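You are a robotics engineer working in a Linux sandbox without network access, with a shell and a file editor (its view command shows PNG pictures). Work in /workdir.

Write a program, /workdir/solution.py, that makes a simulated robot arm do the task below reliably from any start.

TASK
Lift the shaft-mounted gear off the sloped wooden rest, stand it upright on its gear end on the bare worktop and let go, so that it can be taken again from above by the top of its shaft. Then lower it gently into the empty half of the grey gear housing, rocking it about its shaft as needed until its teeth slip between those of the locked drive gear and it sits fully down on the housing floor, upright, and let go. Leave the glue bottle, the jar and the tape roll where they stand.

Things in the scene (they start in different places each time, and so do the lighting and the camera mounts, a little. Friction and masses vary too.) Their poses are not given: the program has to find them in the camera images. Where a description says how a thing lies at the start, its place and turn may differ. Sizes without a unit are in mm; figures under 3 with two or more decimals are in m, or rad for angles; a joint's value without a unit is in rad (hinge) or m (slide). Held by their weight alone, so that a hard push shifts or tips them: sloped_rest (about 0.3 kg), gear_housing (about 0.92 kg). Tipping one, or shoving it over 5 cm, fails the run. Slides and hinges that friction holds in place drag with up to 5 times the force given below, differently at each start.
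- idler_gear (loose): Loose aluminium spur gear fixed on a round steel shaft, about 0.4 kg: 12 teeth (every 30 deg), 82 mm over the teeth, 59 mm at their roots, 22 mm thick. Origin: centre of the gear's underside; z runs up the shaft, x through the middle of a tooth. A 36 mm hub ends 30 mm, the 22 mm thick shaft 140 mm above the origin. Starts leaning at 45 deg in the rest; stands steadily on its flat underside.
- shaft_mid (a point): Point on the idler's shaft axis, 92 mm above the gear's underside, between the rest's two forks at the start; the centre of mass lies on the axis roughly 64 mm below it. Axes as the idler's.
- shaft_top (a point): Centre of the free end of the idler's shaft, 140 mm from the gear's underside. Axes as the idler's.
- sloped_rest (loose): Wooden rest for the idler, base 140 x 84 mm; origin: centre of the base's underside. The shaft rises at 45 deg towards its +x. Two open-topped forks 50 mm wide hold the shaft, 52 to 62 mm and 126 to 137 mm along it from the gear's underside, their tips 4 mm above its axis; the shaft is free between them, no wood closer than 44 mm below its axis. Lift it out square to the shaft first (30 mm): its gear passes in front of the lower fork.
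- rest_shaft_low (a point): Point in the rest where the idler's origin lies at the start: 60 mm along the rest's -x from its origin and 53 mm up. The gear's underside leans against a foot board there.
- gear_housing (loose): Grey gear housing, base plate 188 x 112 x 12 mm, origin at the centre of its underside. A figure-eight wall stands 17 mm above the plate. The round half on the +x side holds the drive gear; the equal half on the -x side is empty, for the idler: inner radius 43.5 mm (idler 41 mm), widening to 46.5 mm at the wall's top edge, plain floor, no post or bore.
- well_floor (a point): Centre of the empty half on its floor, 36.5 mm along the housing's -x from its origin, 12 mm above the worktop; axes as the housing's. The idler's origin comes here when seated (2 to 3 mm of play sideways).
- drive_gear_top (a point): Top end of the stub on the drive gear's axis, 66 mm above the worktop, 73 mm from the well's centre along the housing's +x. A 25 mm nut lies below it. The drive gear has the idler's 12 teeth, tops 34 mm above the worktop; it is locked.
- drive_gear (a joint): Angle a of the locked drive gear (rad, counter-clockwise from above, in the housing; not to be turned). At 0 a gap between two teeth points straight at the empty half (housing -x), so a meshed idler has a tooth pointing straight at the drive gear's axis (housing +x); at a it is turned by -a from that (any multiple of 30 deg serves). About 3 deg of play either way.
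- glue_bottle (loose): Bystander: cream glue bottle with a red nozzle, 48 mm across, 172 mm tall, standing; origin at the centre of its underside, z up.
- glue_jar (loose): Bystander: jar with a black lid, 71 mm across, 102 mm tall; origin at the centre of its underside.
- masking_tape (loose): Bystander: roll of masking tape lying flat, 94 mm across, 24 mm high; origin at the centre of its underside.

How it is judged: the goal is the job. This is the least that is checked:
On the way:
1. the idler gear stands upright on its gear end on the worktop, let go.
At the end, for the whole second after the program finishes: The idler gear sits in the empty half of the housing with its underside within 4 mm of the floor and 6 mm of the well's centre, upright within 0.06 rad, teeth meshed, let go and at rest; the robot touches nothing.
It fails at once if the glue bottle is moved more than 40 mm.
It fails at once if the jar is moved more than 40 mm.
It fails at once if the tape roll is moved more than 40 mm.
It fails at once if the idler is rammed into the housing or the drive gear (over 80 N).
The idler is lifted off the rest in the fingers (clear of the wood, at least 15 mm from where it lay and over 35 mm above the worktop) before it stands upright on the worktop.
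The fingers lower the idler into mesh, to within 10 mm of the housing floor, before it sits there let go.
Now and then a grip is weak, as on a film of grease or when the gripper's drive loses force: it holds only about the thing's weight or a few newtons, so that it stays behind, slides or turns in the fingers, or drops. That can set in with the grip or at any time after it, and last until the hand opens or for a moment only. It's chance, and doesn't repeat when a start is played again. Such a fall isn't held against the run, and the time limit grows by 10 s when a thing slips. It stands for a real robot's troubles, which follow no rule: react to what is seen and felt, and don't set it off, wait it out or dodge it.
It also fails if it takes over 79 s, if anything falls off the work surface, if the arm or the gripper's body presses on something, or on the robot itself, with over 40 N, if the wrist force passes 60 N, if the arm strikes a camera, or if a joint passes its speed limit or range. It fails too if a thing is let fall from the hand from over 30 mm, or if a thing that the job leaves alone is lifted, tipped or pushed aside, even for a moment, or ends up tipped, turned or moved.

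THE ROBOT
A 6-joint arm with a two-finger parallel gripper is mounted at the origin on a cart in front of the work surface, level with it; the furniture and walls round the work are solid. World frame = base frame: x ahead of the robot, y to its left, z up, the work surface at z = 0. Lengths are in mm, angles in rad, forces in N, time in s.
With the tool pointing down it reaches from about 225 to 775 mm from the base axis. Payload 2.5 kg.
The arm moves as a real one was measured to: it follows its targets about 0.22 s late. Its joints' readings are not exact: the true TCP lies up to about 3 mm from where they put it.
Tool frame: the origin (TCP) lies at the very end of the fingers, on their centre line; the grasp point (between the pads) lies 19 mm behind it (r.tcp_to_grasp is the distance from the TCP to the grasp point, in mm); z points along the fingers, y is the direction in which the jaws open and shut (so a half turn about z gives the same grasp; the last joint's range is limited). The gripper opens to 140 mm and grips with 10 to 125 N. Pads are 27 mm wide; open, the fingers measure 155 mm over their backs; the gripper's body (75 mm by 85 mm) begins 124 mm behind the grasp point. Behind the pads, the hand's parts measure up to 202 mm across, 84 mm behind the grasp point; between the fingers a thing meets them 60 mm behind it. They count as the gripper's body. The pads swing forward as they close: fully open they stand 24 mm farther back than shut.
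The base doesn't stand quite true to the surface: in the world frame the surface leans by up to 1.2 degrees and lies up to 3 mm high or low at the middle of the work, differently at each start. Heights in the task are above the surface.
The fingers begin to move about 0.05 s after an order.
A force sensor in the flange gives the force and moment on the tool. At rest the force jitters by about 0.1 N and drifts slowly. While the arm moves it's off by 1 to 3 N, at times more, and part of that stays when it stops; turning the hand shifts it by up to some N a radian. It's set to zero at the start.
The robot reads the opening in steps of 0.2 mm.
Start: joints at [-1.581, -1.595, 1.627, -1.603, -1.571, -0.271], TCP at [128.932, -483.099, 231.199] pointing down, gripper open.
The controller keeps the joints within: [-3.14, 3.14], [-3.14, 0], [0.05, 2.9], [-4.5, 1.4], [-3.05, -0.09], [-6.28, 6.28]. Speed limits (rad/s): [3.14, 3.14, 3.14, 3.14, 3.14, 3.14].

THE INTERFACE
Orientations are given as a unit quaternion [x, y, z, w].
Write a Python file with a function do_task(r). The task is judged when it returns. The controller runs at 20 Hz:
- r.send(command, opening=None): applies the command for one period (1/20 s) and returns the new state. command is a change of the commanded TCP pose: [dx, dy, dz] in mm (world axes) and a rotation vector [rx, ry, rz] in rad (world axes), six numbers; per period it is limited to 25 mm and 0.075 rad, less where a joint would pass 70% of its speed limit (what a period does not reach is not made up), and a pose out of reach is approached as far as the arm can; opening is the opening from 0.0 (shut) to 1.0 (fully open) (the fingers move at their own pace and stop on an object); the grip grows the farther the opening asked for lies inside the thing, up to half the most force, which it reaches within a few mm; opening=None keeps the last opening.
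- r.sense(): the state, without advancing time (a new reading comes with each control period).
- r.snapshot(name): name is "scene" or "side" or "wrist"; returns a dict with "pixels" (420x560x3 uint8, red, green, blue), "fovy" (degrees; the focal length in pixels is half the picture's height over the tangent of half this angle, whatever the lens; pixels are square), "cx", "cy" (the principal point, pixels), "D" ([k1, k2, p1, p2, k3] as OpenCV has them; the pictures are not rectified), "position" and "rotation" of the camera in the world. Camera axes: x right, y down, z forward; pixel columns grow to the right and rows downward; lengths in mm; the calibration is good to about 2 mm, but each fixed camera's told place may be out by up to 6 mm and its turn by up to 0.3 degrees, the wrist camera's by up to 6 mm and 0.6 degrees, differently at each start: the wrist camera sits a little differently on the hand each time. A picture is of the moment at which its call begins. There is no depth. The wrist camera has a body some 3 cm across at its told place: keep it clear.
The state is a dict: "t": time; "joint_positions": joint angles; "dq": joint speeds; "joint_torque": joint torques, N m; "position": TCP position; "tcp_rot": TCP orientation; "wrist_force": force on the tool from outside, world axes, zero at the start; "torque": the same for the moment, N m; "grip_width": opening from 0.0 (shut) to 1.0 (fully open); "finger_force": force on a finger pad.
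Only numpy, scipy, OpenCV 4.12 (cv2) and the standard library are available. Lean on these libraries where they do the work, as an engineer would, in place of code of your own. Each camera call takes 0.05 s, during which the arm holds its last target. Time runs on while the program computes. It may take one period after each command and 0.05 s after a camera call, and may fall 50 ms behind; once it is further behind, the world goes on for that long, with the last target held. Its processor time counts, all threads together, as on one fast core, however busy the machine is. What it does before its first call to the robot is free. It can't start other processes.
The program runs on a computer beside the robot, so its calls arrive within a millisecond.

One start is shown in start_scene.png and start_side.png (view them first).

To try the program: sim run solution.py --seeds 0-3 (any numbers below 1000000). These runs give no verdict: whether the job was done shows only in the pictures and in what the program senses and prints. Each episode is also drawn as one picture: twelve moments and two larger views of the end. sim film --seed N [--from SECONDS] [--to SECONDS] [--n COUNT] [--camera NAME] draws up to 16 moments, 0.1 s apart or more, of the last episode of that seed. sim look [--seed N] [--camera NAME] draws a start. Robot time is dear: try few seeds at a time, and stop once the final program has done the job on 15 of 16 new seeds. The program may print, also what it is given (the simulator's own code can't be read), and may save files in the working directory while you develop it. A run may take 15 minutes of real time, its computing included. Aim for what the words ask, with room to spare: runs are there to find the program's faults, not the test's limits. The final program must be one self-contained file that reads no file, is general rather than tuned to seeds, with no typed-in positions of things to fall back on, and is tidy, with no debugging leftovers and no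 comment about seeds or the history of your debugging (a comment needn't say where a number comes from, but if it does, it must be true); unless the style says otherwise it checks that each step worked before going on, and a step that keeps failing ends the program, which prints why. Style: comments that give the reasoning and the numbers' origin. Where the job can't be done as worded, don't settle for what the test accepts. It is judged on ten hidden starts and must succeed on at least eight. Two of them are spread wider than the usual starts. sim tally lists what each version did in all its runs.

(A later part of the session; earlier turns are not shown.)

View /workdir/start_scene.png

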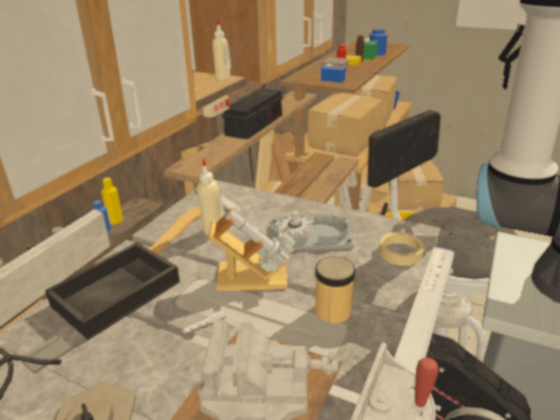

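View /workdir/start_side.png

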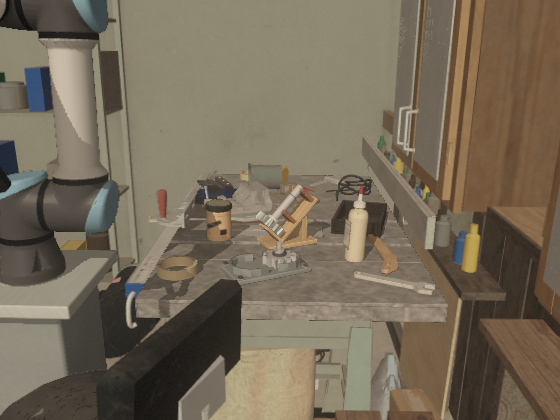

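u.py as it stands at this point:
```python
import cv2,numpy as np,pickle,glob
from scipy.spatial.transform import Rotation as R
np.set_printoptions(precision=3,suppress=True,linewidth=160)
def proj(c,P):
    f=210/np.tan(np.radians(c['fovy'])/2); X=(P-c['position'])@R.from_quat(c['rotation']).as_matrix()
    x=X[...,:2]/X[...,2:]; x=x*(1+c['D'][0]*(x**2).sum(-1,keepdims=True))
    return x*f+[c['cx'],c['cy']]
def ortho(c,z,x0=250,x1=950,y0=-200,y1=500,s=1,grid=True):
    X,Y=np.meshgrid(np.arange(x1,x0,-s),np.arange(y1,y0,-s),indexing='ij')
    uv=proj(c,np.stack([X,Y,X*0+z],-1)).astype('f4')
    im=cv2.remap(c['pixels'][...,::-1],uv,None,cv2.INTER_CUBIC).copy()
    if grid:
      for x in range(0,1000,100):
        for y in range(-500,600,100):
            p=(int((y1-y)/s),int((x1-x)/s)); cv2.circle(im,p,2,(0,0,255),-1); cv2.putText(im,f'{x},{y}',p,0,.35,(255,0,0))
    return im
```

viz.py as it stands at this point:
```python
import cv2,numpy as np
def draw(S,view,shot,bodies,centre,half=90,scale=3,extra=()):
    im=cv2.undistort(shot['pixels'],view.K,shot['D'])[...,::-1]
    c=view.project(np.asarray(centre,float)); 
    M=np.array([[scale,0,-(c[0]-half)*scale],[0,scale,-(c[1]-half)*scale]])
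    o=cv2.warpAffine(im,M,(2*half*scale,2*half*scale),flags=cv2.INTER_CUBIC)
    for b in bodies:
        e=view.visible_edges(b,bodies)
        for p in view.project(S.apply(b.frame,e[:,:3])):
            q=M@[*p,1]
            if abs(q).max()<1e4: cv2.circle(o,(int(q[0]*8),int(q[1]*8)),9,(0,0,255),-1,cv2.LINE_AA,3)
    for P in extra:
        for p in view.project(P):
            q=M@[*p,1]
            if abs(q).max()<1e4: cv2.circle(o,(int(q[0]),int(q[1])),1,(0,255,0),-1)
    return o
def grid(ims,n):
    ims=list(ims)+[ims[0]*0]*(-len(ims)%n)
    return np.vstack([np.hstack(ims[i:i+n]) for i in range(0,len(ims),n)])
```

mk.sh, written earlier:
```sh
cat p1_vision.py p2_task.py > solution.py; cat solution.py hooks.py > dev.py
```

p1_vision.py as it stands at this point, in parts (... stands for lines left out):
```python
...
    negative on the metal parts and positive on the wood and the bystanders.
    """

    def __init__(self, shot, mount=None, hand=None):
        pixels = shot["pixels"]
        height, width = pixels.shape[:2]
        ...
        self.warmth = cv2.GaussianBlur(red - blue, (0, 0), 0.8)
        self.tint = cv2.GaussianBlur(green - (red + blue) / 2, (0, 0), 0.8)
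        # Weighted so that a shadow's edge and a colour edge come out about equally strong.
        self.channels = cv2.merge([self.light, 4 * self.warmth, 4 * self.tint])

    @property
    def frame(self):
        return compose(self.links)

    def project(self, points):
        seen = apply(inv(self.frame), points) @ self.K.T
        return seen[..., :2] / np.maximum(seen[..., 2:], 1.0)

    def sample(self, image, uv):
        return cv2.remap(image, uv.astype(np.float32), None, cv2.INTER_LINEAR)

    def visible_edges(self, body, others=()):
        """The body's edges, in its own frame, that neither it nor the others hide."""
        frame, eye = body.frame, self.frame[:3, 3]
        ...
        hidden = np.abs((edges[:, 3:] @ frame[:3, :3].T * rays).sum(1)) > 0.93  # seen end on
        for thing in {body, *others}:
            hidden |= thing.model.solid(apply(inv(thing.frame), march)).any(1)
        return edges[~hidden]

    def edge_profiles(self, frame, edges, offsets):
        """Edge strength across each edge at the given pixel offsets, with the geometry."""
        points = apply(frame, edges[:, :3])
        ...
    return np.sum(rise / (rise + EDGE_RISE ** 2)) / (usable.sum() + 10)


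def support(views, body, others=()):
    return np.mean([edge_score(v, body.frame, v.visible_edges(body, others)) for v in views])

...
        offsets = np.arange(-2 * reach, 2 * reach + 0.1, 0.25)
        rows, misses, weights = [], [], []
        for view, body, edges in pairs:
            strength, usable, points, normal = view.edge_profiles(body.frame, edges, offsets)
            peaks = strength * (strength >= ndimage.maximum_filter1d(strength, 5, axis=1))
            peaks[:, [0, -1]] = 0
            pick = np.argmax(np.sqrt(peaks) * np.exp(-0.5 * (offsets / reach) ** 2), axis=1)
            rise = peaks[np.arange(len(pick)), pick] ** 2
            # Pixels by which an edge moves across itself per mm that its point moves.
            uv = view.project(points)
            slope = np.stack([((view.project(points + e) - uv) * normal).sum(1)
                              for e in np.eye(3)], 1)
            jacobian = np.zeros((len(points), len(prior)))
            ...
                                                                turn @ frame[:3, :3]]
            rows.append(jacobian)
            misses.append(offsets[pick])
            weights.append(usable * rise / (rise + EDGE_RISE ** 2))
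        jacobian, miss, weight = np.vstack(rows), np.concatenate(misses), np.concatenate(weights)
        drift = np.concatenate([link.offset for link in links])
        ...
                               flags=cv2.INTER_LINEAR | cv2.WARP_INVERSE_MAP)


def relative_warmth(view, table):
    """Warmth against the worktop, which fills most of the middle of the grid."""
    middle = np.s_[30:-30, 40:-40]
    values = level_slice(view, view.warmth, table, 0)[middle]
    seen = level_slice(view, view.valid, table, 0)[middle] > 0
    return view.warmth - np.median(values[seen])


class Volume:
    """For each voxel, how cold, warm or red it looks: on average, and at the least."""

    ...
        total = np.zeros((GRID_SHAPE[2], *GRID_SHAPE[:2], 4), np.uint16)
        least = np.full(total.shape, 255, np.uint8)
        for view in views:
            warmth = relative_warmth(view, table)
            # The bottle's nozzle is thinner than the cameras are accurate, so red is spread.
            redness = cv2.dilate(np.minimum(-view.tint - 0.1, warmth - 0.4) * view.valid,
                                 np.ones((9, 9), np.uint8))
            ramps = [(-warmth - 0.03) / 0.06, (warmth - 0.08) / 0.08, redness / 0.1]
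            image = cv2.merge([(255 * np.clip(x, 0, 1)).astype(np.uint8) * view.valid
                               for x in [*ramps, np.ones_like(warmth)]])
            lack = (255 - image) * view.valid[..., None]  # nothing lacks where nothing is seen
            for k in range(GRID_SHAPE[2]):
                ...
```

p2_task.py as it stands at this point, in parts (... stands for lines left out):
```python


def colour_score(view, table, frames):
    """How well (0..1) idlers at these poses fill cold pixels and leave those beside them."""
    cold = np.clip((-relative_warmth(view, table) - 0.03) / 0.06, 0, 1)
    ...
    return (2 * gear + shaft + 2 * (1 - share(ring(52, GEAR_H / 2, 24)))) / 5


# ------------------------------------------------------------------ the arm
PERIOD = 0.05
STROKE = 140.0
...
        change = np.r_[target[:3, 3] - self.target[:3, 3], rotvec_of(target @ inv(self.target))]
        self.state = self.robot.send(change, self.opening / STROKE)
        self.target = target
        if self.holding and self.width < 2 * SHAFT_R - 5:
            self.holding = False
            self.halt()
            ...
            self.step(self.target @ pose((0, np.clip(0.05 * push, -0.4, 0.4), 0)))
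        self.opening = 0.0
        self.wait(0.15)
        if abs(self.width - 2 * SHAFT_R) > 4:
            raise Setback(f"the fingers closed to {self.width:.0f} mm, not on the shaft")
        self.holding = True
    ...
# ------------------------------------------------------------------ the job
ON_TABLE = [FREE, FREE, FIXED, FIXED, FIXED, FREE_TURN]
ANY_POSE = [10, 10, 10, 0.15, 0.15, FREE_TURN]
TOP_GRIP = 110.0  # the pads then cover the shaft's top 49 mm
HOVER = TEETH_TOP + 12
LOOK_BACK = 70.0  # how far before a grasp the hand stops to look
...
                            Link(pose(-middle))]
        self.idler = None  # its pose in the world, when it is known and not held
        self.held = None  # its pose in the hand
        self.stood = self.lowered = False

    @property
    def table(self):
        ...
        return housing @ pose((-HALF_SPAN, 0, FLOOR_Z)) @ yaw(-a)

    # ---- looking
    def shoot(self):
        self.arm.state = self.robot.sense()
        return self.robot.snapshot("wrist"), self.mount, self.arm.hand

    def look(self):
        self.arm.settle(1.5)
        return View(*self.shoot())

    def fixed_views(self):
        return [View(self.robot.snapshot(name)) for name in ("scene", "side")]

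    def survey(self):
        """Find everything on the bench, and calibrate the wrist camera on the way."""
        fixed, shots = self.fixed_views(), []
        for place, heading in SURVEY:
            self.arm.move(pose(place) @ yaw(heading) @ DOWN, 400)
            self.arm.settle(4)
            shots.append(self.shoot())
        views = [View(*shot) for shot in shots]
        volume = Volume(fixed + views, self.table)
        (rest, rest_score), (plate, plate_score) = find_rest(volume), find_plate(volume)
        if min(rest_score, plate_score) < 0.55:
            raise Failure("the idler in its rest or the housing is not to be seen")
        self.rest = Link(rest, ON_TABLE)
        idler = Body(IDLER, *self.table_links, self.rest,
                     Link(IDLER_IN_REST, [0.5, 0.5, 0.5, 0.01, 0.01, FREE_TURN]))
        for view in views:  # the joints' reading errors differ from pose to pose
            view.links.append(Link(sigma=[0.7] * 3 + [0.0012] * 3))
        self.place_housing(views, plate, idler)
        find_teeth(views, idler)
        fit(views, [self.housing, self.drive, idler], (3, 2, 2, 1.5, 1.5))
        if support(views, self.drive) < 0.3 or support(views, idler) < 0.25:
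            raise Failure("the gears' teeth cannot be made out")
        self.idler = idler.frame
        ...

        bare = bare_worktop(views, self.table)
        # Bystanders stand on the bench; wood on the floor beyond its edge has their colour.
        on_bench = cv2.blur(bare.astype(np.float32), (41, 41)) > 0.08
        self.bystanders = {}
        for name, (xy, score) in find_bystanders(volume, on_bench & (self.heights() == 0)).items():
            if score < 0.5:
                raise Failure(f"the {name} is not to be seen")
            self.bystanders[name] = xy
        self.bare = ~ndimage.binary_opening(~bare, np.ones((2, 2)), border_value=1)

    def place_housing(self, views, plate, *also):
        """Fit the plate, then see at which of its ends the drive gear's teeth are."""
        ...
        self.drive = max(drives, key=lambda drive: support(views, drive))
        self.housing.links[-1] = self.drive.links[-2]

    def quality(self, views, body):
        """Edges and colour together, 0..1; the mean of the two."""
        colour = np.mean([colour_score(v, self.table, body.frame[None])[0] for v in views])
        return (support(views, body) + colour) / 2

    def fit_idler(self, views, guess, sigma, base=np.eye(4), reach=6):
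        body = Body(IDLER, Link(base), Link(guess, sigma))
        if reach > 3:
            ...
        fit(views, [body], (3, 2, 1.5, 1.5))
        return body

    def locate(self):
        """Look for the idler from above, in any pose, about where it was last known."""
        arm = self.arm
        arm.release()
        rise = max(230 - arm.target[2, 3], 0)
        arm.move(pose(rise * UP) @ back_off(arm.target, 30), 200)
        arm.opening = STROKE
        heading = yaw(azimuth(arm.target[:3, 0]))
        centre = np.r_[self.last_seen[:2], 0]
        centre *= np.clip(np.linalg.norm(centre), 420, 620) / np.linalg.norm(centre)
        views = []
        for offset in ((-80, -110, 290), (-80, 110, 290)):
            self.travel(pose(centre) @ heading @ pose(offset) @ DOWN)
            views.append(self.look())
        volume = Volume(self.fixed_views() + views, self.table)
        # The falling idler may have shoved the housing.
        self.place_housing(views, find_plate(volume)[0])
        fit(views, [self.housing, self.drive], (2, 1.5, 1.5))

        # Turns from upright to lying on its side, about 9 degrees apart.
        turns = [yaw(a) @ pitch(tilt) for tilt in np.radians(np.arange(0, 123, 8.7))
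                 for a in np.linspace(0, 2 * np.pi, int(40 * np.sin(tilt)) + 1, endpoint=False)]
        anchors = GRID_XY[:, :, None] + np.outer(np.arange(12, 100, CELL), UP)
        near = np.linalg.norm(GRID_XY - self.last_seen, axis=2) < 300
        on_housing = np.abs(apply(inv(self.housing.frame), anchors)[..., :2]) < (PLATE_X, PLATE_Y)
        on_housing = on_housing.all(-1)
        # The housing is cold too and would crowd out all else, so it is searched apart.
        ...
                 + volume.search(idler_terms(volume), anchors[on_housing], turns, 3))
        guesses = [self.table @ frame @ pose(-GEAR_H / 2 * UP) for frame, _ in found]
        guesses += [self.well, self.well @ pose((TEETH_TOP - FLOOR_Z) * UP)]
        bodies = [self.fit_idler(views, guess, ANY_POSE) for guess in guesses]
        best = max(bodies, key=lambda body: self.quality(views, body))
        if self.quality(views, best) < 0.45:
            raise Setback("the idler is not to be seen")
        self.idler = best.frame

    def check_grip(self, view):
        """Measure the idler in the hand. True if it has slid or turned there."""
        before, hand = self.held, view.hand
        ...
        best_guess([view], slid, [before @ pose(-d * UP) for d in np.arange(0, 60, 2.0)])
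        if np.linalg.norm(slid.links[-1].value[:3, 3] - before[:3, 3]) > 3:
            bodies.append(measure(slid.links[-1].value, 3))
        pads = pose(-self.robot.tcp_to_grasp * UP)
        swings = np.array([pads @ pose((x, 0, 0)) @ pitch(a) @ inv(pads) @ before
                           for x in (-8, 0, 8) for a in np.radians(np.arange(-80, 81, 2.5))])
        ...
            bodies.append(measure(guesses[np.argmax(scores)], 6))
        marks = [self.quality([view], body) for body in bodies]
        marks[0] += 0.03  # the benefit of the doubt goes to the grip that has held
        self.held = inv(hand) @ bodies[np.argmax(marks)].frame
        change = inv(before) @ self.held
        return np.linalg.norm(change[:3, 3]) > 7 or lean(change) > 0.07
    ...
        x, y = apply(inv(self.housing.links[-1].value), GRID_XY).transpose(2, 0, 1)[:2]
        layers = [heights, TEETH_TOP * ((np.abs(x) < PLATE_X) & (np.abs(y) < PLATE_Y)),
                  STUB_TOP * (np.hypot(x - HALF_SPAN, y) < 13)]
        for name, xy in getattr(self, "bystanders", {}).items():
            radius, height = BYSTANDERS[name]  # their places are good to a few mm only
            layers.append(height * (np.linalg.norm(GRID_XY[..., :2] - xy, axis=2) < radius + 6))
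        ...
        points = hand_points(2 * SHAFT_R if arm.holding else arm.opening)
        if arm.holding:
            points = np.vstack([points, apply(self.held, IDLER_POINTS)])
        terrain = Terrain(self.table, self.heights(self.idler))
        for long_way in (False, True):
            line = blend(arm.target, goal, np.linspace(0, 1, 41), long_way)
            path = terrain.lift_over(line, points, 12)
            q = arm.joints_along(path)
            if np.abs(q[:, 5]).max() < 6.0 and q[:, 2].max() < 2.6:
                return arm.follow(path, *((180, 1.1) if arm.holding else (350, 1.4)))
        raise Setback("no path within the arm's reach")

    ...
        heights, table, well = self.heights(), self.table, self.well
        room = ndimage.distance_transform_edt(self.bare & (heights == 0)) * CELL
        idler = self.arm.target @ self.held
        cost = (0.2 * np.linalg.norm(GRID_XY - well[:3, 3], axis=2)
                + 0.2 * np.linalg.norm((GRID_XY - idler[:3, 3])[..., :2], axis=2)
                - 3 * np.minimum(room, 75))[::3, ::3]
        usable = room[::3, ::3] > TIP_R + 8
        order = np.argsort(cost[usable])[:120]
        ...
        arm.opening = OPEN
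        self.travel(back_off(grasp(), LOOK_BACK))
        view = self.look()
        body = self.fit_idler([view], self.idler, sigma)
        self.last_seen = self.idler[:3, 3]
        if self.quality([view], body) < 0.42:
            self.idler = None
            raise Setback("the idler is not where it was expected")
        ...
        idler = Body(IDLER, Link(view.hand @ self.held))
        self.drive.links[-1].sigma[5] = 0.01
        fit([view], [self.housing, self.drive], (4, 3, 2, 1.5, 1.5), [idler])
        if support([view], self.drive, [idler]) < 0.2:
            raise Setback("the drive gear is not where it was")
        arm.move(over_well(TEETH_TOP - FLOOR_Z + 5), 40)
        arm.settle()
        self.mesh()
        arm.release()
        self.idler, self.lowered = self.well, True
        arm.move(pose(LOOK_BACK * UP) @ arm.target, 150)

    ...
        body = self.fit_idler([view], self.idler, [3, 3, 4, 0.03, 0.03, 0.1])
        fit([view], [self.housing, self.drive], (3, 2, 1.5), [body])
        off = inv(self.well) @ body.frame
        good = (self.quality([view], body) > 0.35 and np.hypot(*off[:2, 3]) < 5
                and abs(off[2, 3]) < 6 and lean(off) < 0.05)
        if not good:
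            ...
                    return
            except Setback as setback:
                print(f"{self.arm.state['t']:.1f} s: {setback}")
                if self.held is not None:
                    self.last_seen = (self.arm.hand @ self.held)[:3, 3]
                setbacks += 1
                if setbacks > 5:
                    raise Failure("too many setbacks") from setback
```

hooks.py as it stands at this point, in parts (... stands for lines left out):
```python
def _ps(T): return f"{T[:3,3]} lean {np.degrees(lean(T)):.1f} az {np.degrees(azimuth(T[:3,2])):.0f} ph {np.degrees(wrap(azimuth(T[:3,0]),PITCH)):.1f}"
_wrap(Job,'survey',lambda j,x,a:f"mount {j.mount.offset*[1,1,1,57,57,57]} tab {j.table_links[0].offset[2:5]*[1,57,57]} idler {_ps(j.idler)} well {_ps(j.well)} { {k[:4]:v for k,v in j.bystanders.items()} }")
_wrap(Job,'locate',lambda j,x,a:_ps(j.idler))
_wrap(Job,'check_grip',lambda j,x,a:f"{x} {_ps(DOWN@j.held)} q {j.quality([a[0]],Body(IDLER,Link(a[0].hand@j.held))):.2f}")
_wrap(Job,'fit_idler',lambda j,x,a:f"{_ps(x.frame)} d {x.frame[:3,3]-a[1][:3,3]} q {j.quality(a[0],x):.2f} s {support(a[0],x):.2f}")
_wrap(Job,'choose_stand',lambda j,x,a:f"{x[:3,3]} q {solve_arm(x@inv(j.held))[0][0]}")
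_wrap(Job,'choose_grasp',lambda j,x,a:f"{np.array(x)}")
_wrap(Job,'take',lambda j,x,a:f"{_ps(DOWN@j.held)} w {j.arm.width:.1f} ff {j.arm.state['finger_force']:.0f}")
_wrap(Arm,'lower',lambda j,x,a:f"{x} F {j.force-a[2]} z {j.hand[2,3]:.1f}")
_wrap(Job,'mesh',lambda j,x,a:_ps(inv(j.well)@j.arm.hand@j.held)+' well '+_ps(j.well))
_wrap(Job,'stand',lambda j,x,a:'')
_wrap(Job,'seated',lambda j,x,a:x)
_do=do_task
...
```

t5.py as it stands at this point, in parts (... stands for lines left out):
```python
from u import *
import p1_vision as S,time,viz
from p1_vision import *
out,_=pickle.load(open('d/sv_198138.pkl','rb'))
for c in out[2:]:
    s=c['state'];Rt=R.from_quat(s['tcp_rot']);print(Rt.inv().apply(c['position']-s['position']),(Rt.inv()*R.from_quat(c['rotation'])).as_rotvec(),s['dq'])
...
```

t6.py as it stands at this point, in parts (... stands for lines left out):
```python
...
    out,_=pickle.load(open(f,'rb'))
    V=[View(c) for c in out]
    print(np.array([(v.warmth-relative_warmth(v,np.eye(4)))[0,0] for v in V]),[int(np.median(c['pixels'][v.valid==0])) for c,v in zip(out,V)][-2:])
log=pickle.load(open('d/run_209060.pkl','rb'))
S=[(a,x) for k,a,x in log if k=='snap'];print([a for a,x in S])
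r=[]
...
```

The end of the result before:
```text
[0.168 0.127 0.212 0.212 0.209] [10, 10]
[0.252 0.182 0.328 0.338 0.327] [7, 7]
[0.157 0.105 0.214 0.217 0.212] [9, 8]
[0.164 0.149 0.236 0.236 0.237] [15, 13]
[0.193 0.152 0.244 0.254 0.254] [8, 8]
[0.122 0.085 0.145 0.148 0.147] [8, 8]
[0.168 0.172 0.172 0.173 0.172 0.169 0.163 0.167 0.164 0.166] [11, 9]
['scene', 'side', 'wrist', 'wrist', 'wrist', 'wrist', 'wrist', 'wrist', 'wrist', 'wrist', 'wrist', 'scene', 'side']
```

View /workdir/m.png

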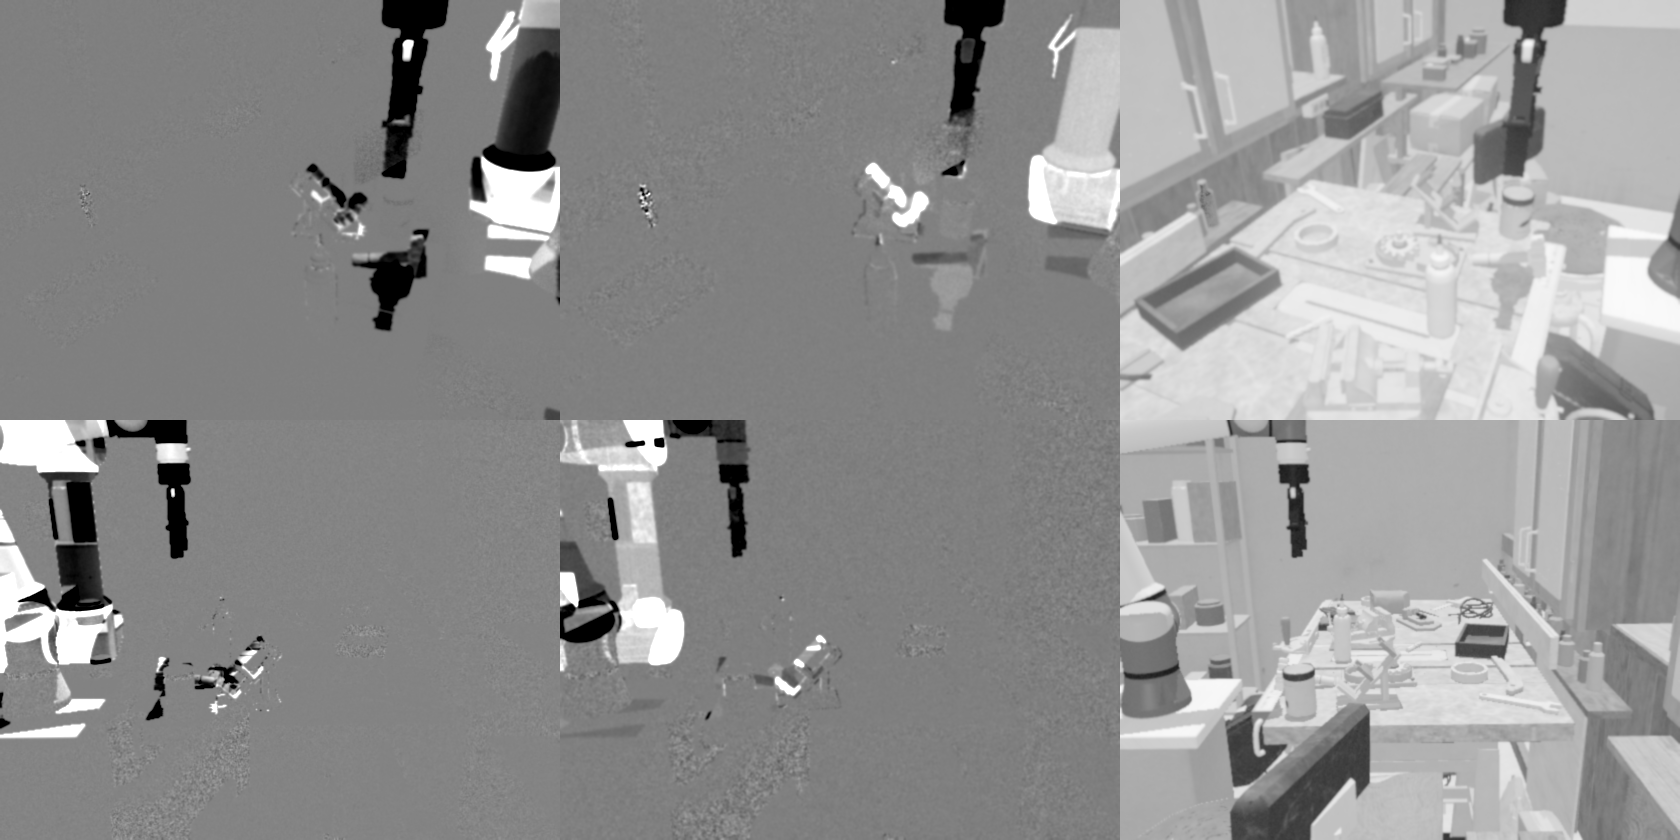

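```bash
cd /workdir; python3 - <<'E'
import re
s=open('p1_vision.py').read()
def rep(a,b):
    global s
    assert a in s,a
    s=s.replace(a,b)
def cut(a,b,new):
    global s
    i=s.index(a);j=s.index(b,i);s=s[:i]+new+s[j:]
rep("mount=None, hand=None):","mount=None, hand=None, neutral=None):")
rep('''        self.channels = cv2.merge([self.light, 4 * self.warmth, 4 * self.tint])
''','''        self.channels = cv2.merge([self.light, 4 * self.warmth, 4 * self.tint])
        if neutral is None:  # in a wide view the worktop fills most of the grid's middle
            uv = self.project(GRID_XY[30:-30, 40:-40])
            neutral = np.median(self.sample(self.warmth, uv)[self.sample(self.valid, uv) > 0])
        self.neutral = neutral
        self.warmth -= neutral
        self.cold = np.clip((-self.warmth - 0.03) / 0.06, 0, 1)
''')
rep('''    def visible_edges(''','''    def keep_changes(self, earlier):
        """Count as cold only what differs from an earlier picture taken from the same place."""
        plane = [v.K @ inv(v.frame)[:3, [0, 1, 3]] for v in (self, earlier)]
        change = self.channels - cv2.warpPerspective(earlier.channels, plane[0] @ inv(plane[1]),
                                                     self.light.shape[::-1])
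        change = np.linalg.norm(cv2.GaussianBlur(change, (0, 0), 1), axis=2)
        self.cold *= np.clip((change - 0.08) / 0.1, 0, 1)

    def visible_edges(''')
cut("    def edge_profiles","def support",'''    def trace(self, frame, edges):
        """The edges' world points, their pixels, and their normals in the picture."""
        points = apply(frame, edges[:, :3])
        uv = self.project(points)
        along = self.project(apply(frame, edges[:, :3] + edges[:, 3:])) - uv
        normal = along[:, ::-1] * (1, -1) / (np.linalg.norm(along, axis=1, keepdims=True) + 1e-9)
        return points, uv, normal

    def rise(self, uv, direction):
        """Squared change of the channels over 1.5 px in a direction."""
        half = 0.75 * direction
        change = self.sample(self.channels, uv + half) - self.sample(self.channels, uv - half)
        return (change ** 2).sum(2) * self.sample(self.valid, uv)


HALF_EDGE = 0.12 ** 2  # the rise that counts as half an edge; the worktop's grain gives less


def edge_score(view, frame, edges):
    """Share of the edges that the picture bears out; clutter and hidden edges give about 0."""
    _, uv, normal = view.trace(frame, edges)
    across = view.rise(uv[None], normal[None])
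    along = view.rise(uv[None], normal[None, :, ::-1] * (1, -1))
    return np.mean((across - along) / (across + along + HALF_EDGE))


''')
rep('''            strength, usable, points, normal = view.edge_profiles(body.frame, edges, offsets)
            peaks = strength * (strength >= ndimage.maximum_filter1d(strength, 5, axis=1))
''','''            points, uv, normal = view.trace(body.frame, edges)
            profile = view.rise(uv[:, None] + normal[:, None] * offsets[:, None], normal[:, None])
            peaks = profile * (profile >= ndimage.maximum_filter1d(profile, 5, axis=1))
''')
rep("np.argmax(np.sqrt(peaks) *","np.argmax(peaks ** 0.25 *")
rep("rise = peaks[np.arange(len(pick)), pick] ** 2","rise = peaks[np.arange(len(pick)), pick] * view.sample(view.valid, uv[None])[0]")
rep("            uv = view.project(points)\n            slope","            slope")
rep("usable * rise / (rise + EDGE_RISE ** 2)","rise / (rise + HALF_EDGE)")
cut("def relative_warmth","class Volume","")
rep("            warmth = relative_warmth(view, table)\n","")
rep("warmth - 0.4)","view.warmth - 0.4)")
rep("[(-warmth - 0.03) / 0.06, (warmth - 0.08) / 0.08, redness / 0.1]","[view.cold, (view.warmth - 0.08) / 0.08, redness / 0.1]")
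rep("np.ones_like(warmth)","np.ones_like(redness)")
rep("relative_warmth(view, table)","view.warmth")
rep('''        return edges[~hidden]''','''        return edges if hidden.all() else edges[~hidden]''')
open('p1_vision.py','w').write(s)

s=open('p2_task.py').read()
cut("def colour_score","# ------------------------------------------------------------------ the arm",'''def colour_score(view, frames):
    """For idlers at these poses: the share of cold pixels on them less that beside them."""
    evidence = (view.cold - 0.5) * view.valid  # what is hidden counts neither way

    def share(points):
        placed = points @ frames[:, :3, :3].transpose(0, 2, 1) + frames[:, None, :3, 3]
        return view.sample(evidence, view.project(placed)).mean(1)

    gear = share(np.vstack([ring(33, (3, 19), 18), ring(20, GEAR_H, 9)]))
    shaft = share(lattice([0], [0], np.arange(35, 136, 10)))
    return 0.6 * gear + 0.4 * shaft - share(ring(52, GEAR_H / 2, 24))


def quality(views, idler):
    """Edges and colour together: about 0 for a wrong pose."""
    colour = np.mean([colour_score(view, idler.frame[None])[0] for view in views])
    return support(views, idler) + 0.4 * colour


def fit_idler(views, guess, sigma):
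    idler = Body(IDLER, Link(guess, sigma))
    fit(views, [idler], (6, 4, 3))
    find_teeth(views, idler)
    fit(views, [idler], (3, 2, 1.5, 1.5))
    return idler


def find_fallen(volume, allowed):
    """Likely poses of the idler, from upright to lying, searched from its gear and its shaft."""
    turns = [yaw(a) @ pitch(tilt) for tilt in np.radians(np.arange(0, 123, 8.7))  # 9 deg apart
             for a in np.linspace(0, 2 * np.pi, int(40 * np.sin(tilt)) + 1, endpoint=False)]
    anchors = GRID_XY[allowed][:, None] + np.outer(np.arange(12, 170, CELL), UP)
    core, *rest = idler_terms(volume)
    guesses = []
    for along in (0, 90):
        terms = [core] + [(colour, points - along * UP, weight) for colour, points, weight in rest]
        guesses += [frame @ pose(-(along + GEAR_H / 2) * UP)
                    for frame, _ in volume.search(terms, anchors, turns, 2)]
    return guesses


''')
rep("self.width < 2 * SHAFT_R - 5","self.width < SHAFT_R")
rep("if abs(self.width - 2 * SHAFT_R) > 4:","if not 16 < self.width < 25:  # a full grip squeezes the pads by 3 mm")
cut("    def shoot(self)","        volume = Volume(fixed",'''    def look(self):
        self.arm.settle(1.5)
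        return View(self.robot.snapshot("wrist"), self.mount, self.arm.hand, self.neutral)

    def overview(self, order):
        """The wrist views from the survey poses, and the fixed cameras' views."""
        shots = {}
        for k in order:
            place, heading = SURVEY[k]
            self.travel(pose(place) @ yaw(heading) @ DOWN)
            self.arm.settle(4)
            shots[k] = self.robot.snapshot("wrist")
            if k == 0:  # always at this pose, so that the arm's shadow falls the same way
                fixed = [self.robot.snapshot(name) for name in ("scene", "side")]
        return [View(shots[k], self.mount) for k in sorted(shots)], [View(shot) for shot in fixed]

    def survey(self):
        """Find everything on the bench, and calibrate the wrist camera on the way."""
        views, fixed = self.overview((0, 1, 2))
        self.first_views = views + fixed
        self.neutral = np.mean([view.neutral for view in views])
''')
rep("Volume(fixed + views, self.table)","Volume(views + fixed, self.table)")
rep("support(views, self.drive) < 0.3 or support(views, idler) < 0.25","support(views, self.drive) < 0.2 or quality(views, idler) < SURE")
rep('''        self.bystanders = {}
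        for name''','''        for name''')
rep('''        self.stood = self.lowered = False
''','''        self.stood = False
        self.rest = self.housing = self.drive = None
        self.bystanders = {}
''')
rep('getattr(self, "bystanders", {})','self.bystanders')
rep("self.idler, self.lowered = self.well, True","self.idler = self.well")
cut("    def quality(self","    def check_grip",'''    def locate(self):
        """Repeat the survey and find the idler, in any pose, in what has changed."""
        arm = self.arm
        arm.release()
        arm.move(pose(max(230 - arm.target[2, 3], 0) * UP) @ back_off(arm.target, 30), 200)
        arm.opening = STROKE
        views, fixed = self.overview((0, 1, 2) if arm.target[0, 0] > 0 else (2, 1, 0))
        # The falling idler may have shoved the housing.
        fit(views, [self.housing, self.drive], (8, 6, 4, 2, 1.5))
        if support(views, self.drive) < 0.2:
            self.place_housing(views, find_plate(Volume(views, self.table))[0])
        bodies = [fit_idler(views, self.table @ self.rest.value @ IDLER_IN_REST, ANY_POSE)]
        if quality(views, bodies[0]) < 1.5 * SURE:
            for view, first in zip(views + fixed, self.first_views):
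                view.keep_changes(first)
            guesses = find_fallen(Volume(views + fixed, self.table), self.inland > 0)
            guesses = [self.table @ guess for guess in guesses] + [self.well]
            bodies += [fit_idler(views, guess, ANY_POSE) for guess in guesses]
        best = max(bodies, key=lambda body: quality(views, body))
        best = max(best, fit_idler(views, best.frame, ANY_POSE), key=lambda b: quality(views, b))
        if quality(views, best) < 0.7 * SURE:
            raise Setback("the idler is not to be seen")
        self.idler = best.frame

''')
cut("        pads = pose(-self.robot","        self.held = inv(hand) @ bodies",'''        # Its weight swings it towards hanging straight down.
        pads = pose(-self.robot.tcp_to_grasp * UP)
        up, axis = hand[2, :3], before[:3, 2]
        hanging = wrap(np.arctan2(up[0], up[2]) - np.arctan2(axis[0], axis[2]))
        swings = np.array([pads @ pose((x, 0, 0)) @ pitch(a) @ inv(pads) @ before for x in (-8, 0, 8)
                           for a in np.arange(min(hanging, 0) - 0.4, max(hanging, 0) + 0.4, 0.04)])
        slides = np.array([pose(-d * UP) for d in np.arange(0, 61, 5.0)])
        guesses = (swings[:, None] @ slides[None]).reshape(-1, 4, 4)
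        scores = colour_score(view, np.r_[hand @ guesses, bodies[0].frame[None]])
        if scores.max() > scores[-1] + 0.1:
            bodies.append(measure(guesses[np.argmax(scores)], 6))
        marks = [quality([view], body) for body in bodies]
        marks[0] += 0.04  # the benefit of the doubt goes to the grip that has held
''')
rep('''        self.bare = ~ndimage.binary_opening(~bare, np.ones((2, 2)), border_value=1)
''','''        self.bare = ~ndimage.binary_opening(~bare, np.ones((2, 2)), border_value=1)
''')
rep('''        on_bench = cv2.blur(bare.astype(np.float32), (41, 41)) > 0.08
        for name, (xy, score) in find_bystanders(volume, on_bench & (self.heights() == 0)).items():
''','''        self.near_bench = cv2.blur(bare.astype(np.float32), (41, 41)) > 0.05
        allowed = self.near_bench & (self.heights() == 0)
        for name, (xy, score) in find_bystanders(volume, allowed).items():
''')
rep("self.inland > 0","self.near_bench")
rep('''        cost = (0.2 * np''','''        # Well inside the bench's outline, in case it is dropped.
        solid = ndimage.binary_opening(self.bare | (heights > 0), np.ones((9, 9)))
        outline = cv2.convexHull(cv2.findNonZero(solid.astype(np.uint8)))
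        bench = cv2.fillConvexPoly(np.zeros(solid.shape, np.uint8), outline, 1)
        inland = ndimage.distance_transform_edt(bench) * CELL
        cost = (0.2 * np''')
rep("- 3 * np.minimum(room, 75))","- 3 * np.minimum(room, 72) - np.minimum(inland, 150))")
rep('''        terrain = Terrain(self.table, self.heights(self.idler))
        for long_way in (False, True):
            line = blend(arm.target, goal, np.linspace(0, 1, 41), long_way)
            path = terrain.lift_over(line, points, 12)
''','''        for long_way in (False, True):
            path = blend(arm.target, goal, np.linspace(0, 1, 41), long_way)
            if self.housing:  # before that, the hand keeps to the survey's height
                path = Terrain(self.table, self.heights(self.idler)).lift_over(path, points, 12)
''')
rep("else (350, 1.4)","else (380, 1.4)")
rep("body = self.fit_idler([view], self.idler, sigma)\n        self.last_seen = self.idler[:3, 3]\n        if self.quality([view], body) < 0.42:","body = fit_idler([view], self.idler, sigma)\n        if quality([view], body) < 0.7 * SURE:")
rep("self.fit_idler(","fit_idler(")
rep("self.quality([view], body) > 0.35","quality([view], body) > 0.1")
rep('''                if self.held is not None:
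                    self.last_seen = (self.arm.hand @ self.held)[:3, 3]
''','')
rep("TOP_GRIP = 110.0","SURE = 0.3  # quality above which an idler's pose is believed\nTOP_GRIP = 110.0")
rep("support([view], self.drive, [idler]) < 0.2","support([view], self.drive, [idler]) < 0.12")
open('p2_task.py','w').write(s)
s=open('hooks.py').read()
rep("j.quality(","quality(")
cut("_wrap(Job,'fit_idler'","_wrap(Job,'choose_stand'",'''_fi=fit_idler
def fit_idler(v,g,sg):
    x=_fi(v,g,sg)
    if VERB: print(f"      fit {_ps(x.frame)} d {x.frame[:3,3]-g[:3,3]} q {quality(v,x):.2f} s {support(v,x):.2f}")
    return x
''')
rep("'mesh',lambda j,x,a:","'mesh',lambda j,x,a:f'drive {support([j._v],j.drive):.2f} '+")
rep("_wrap(Job,'stand'","_lk=Job.look\ndef _look(j): j._v=_lk(j);return j._v\nJob.look=_look\n_wrap(Job,'stand'")
open('hooks.py','w').write(s)
E
sh mk.sh
cat > fake.py <<'E'
from u import *
import dev as S
from dev import *
class Fake:
    "ideal kinematics; pictures come from a list"
    tcp_to_grasp=18.8;replay=1
    def __init__(s,shots):
        s.shots=list(shots);s.T=quat_pose([128.932,-483.099,231.199],[.793,-.609,0,0]);s.t=0;s.w=1;s.q=np.array([-1.581,-1.595,1.627,-1.603,-1.571,-.271])
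    def sense(s): return dict(t=s.t,position=s.T[:3,3],tcp_rot=R.from_matrix(s.T[:3,:3]).as_quat(),wrist_force=np.zeros(3),grip_width=s.w,joint_positions=s.q,finger_force=0)
    def send(s,c,o=None):
        T=pose(rotvec=c[3:])@s.T;T[:3,3]=s.T[:3,3]+c[:3];s.T=T;s.t+=.05
        if o is not None:s.w=max(o,19/140)
        q=solve_arm(T)[0][0];q[5]=s.q[5]+wrap(q[5]-s.q[5]);s.q=q
        return s.sense()
    def snapshot(s,n):
        i=[k for k,_ in s.shots].index(n);return s.shots.pop(i)[1]
def load(f):
    x=pickle.load(open(f,'rb'))
    if isinstance(x,tuple): return [(c['name'],c) for c in x[0]]
    return [(a,c) for k,a,c in x if k=='snap']
TOLD=pose((79.416,-12.765,-224.815))
def hand_of(c):
    T=quat_pose(c['position'],c['rotation']);return T@inv(MT)
_c=pickle.load(open('d/sv_198138.pkl','rb'))[0][2];MT=inv(quat_pose(_c['state']['position'],_c['state']['tcp_rot']))@quat_pose(_c['position'],_c['rotation'])
def view_of(j,c): return View(c,j.mount,hand_of(c),j.neutral)
E
cat > t7.py <<'E'
from fake import *
import viz
for f in sorted(glob.glob('d/sv_*'))+['d/run_209060.pkl']:
    sh=load(f);j=Job(Fake(sh));j.survey()
    print('   q',quality(j.first_views[:3],Body(IDLER,Link(j.idler))),support(j.first_views[:3],j.drive))
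    g=shaft_grasp(j.idler,90,np.pi/4,16);j.arm.target=pose((0,0,45))@g;j.held=inv(g)@j.idler;j.choose_stand()
W=[c for n,c in sh if n=='wrist'];ims=[]
for c in W[4:6]:
    v=view_of(j,c);j.check_grip(v);b=Body(IDLER,Link(v.hand@j.held));ims.append(viz.draw(S,v,c,[b],apply(b.frame,60*UP),half=110))
v=view_of(j,W[6]);fit_idler([v],pose((328,96,1)),[8, 8, 1.5, 0.01, 0.01, FREE_TURN])
V=[view_of(j,c) for c in W[7:9]];F=[View(c) for n,c in sh if n!='wrist']
F[2].keep_changes(F[0]);F[3].keep_changes(F[1])
V[0].keep_changes(j.first_views[0]);V[1].keep_changes(j.first_views[0])
for g in find_fallen(Volume(V+F[2:],j.table),j.near_bench):
    b=fit_idler(V,j.table@g,ANY_POSE);ims.append(viz.draw(S,V[0],W[7],[b],apply(b.frame,60*UP),half=110))
cv2.imwrite('m.png',viz.grid(ims,3))
E
python3 t7.py
```

View /workdir/m.png

```text
[  0.0-  4.4] survey cpu 2.80 mount [-2.73 -2.29 -3.48  0.1  -0.28 -0.78] tab [-0.94 -0.04 -0.87] idler [484.21 310.24  51.06] lean 44.0 az -21 ph 8.4 well [405.7  124.07   8.74] lean 0.9 az 177 ph 0.4 {'glue': array([376., -32.]), 'jar': array([796., 140.]), 'tape': array([400., 296.])}
   q 0.68927306 0.7291905
[  4.4-  4.4] choose_stand cpu 0.12 [615.99 144.    -0.06] q [-0.32 -1.38  2.29 -2.99 -0.93  2.31]
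[  0.0-  4.4] survey cpu 2.77 mount [-0.53 -0.37  0.08  0.05  0.03 -0.8 ] tab [0.05 0.41 0.49] idler [539.7  263.57  54.47] lean 44.8 az -8 ph -7.3 well [578.31  15.97  11.08] lean 0.6 az -40 ph -5.1 {'glue': array([404., 316.]), 'jar': array([768., 144.]), 'tape': array([360., -12.])}
   q 0.5685822 0.58750564
[  4.4-  4.4] choose_stand cpu 0.13 [496.   132.     0.61] q [ 0.32 -1.47  2.42 -3.11 -2.1  -2.49]
[  0.0-  4.4] survey cpu 2.85 mount [-1.63 -0.55  0.07  0.28 -0.13 -0.82] tab [0.06 1.58 0.45] idler [542.69 209.56  55.88] lean 44.6 az 28 ph -7.1 well [547.76  40.06   9.7 ] lean 1.7 az -74 ph -0.3 {'glue': array([428., 316.]), 'jar': array([748., 140.]), 'tape': array([332.,  24.])}
   q 0.69200015 0.5296099
[  4.4-  4.4] choose_stand cpu 0.14 [460.01 155.98   1.61] q [-0.54 -1.68  2.37 -2.1  -0.78  1.37]
[  0.0-  4.4] survey cpu 2.56 mount [-2.34 -1.61 -1.22 -0.13  0.22 -0.58] tab [-0.26 -0.46 -0.21] idler [601.33 -56.99  54.56] lean 44.6 az -5 ph -5.5 well [543.34 151.86  11.49] lean 0.5 az 114 ph 4.7 {'glue': array([432., 308.]), 'jar': array([764., 156.]), 'tape': array([364., -16.])}
   q 0.5228432 0.51340806
[  4.4-  4.4] choose_stand cpu 0.11 [448.    60.    -0.11] q [ 0.36 -1.47  2.25 -2.44 -2.36 -1.7 ]
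[  0.0-  4.4] survey cpu 3.10 mount [-2.46  4.23 -1.72 -0.23  0.08 -0.82] tab [-0.88  0.16  0.19] idler [432.24 119.84  52.68] lean 44.9 az -44 ph -11.7 well [497.25 263.16  11.7 ] lean 0.3 az -39 ph 6.5 {'glue': array([396., 332.]), 'jar': array([368., -20.]), 'tape': array([772., 136.])}
   q 0.7213981 0.62270105
[  4.4-  4.4] choose_stand cpu 0.09 [604.   120.    -1.05] q [ 0.34 -1.03  1.52 -1.83 -2.33 -1.25]
[  0.0-  4.4] survey cpu 2.71 mount [-1.64  1.64  2.36 -0.04  0.4  -0.67] tab [ 0.63  0.2  -0.12] idler [487.36 209.51  54.24] lean 43.9 az -25 ph 4.9 well [498.51  11.48  12.08] lean 0.2 az -120 ph -10.7 {'glue': array([768., 108.]), 'jar': array([360., -28.]), 'tape': array([392., 304.])}
   q 0.7440817 0.41703692
[  4.4-  4.4] choose_stand cpu 0.13 [400.   132.     0.31] q [ 0.54 -1.59  2.42 -2.64 -2.33 -1.91]
[  0.0-  4.4] survey cpu 2.47 mount [-4.32 -2.55  1.38  0.07  0.54 -0.38] tab [0.64 0.08 0.08] idler [427.58 -10.41  53.95] lean 44.5 az 8 ph 8.0 well [468.54 135.6   12.78] lean 0.1 az -44 ph -8.6 {'glue': array([396., 312.]), 'jar': array([340., -40.]), 'tape': array([740., 152.])}
   q 0.46871662 0.55314994
[  4.4-  4.4] choose_stand cpu 0.13 [340.    84.     0.89] q [-0.8  -1.76  2.3  -1.5  -1.03  0.64]
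[  4.4-  4.4] check_grip cpu 0.06 False [ 63.43   0.21 -48.46] lean 45.2 az -180 ph 2.1 q 0.50
[  4.4-  4.4] check_grip cpu 0.13 False [ 63.32   0.1  -49.22] lean 46.4 az -180 ph 2.3 q 0.27
      fit [329.08  96.66   0.95] lean 0.2 az -67 ph -13.6 d [ 1.08  0.66 -0.05] q 0.25 s 0.07
      fit [435.63 105.6   23.93] lean 91.1 az -173 ph 10.8 d [-3.23 -4.07 -9.95] q 0.37 s 0.30
      fit [574.01 121.72  -3.12] lean 16.9 az 146 ph -4.7 d [ 3.16 -0.64 -5.24] q 0.14 s 0.02
      fit [430.01 115.86  29.36] lean 96.5 az -166 ph 0.5 d [-1.02 -3.5  -8.57] q 0.26 s 0.19
      fit [434.97 107.33  32.21] lean 91.2 az -173 ph 8.3 d [ 7.31 -8.41  4.68] q 0.39 s 0.34
```

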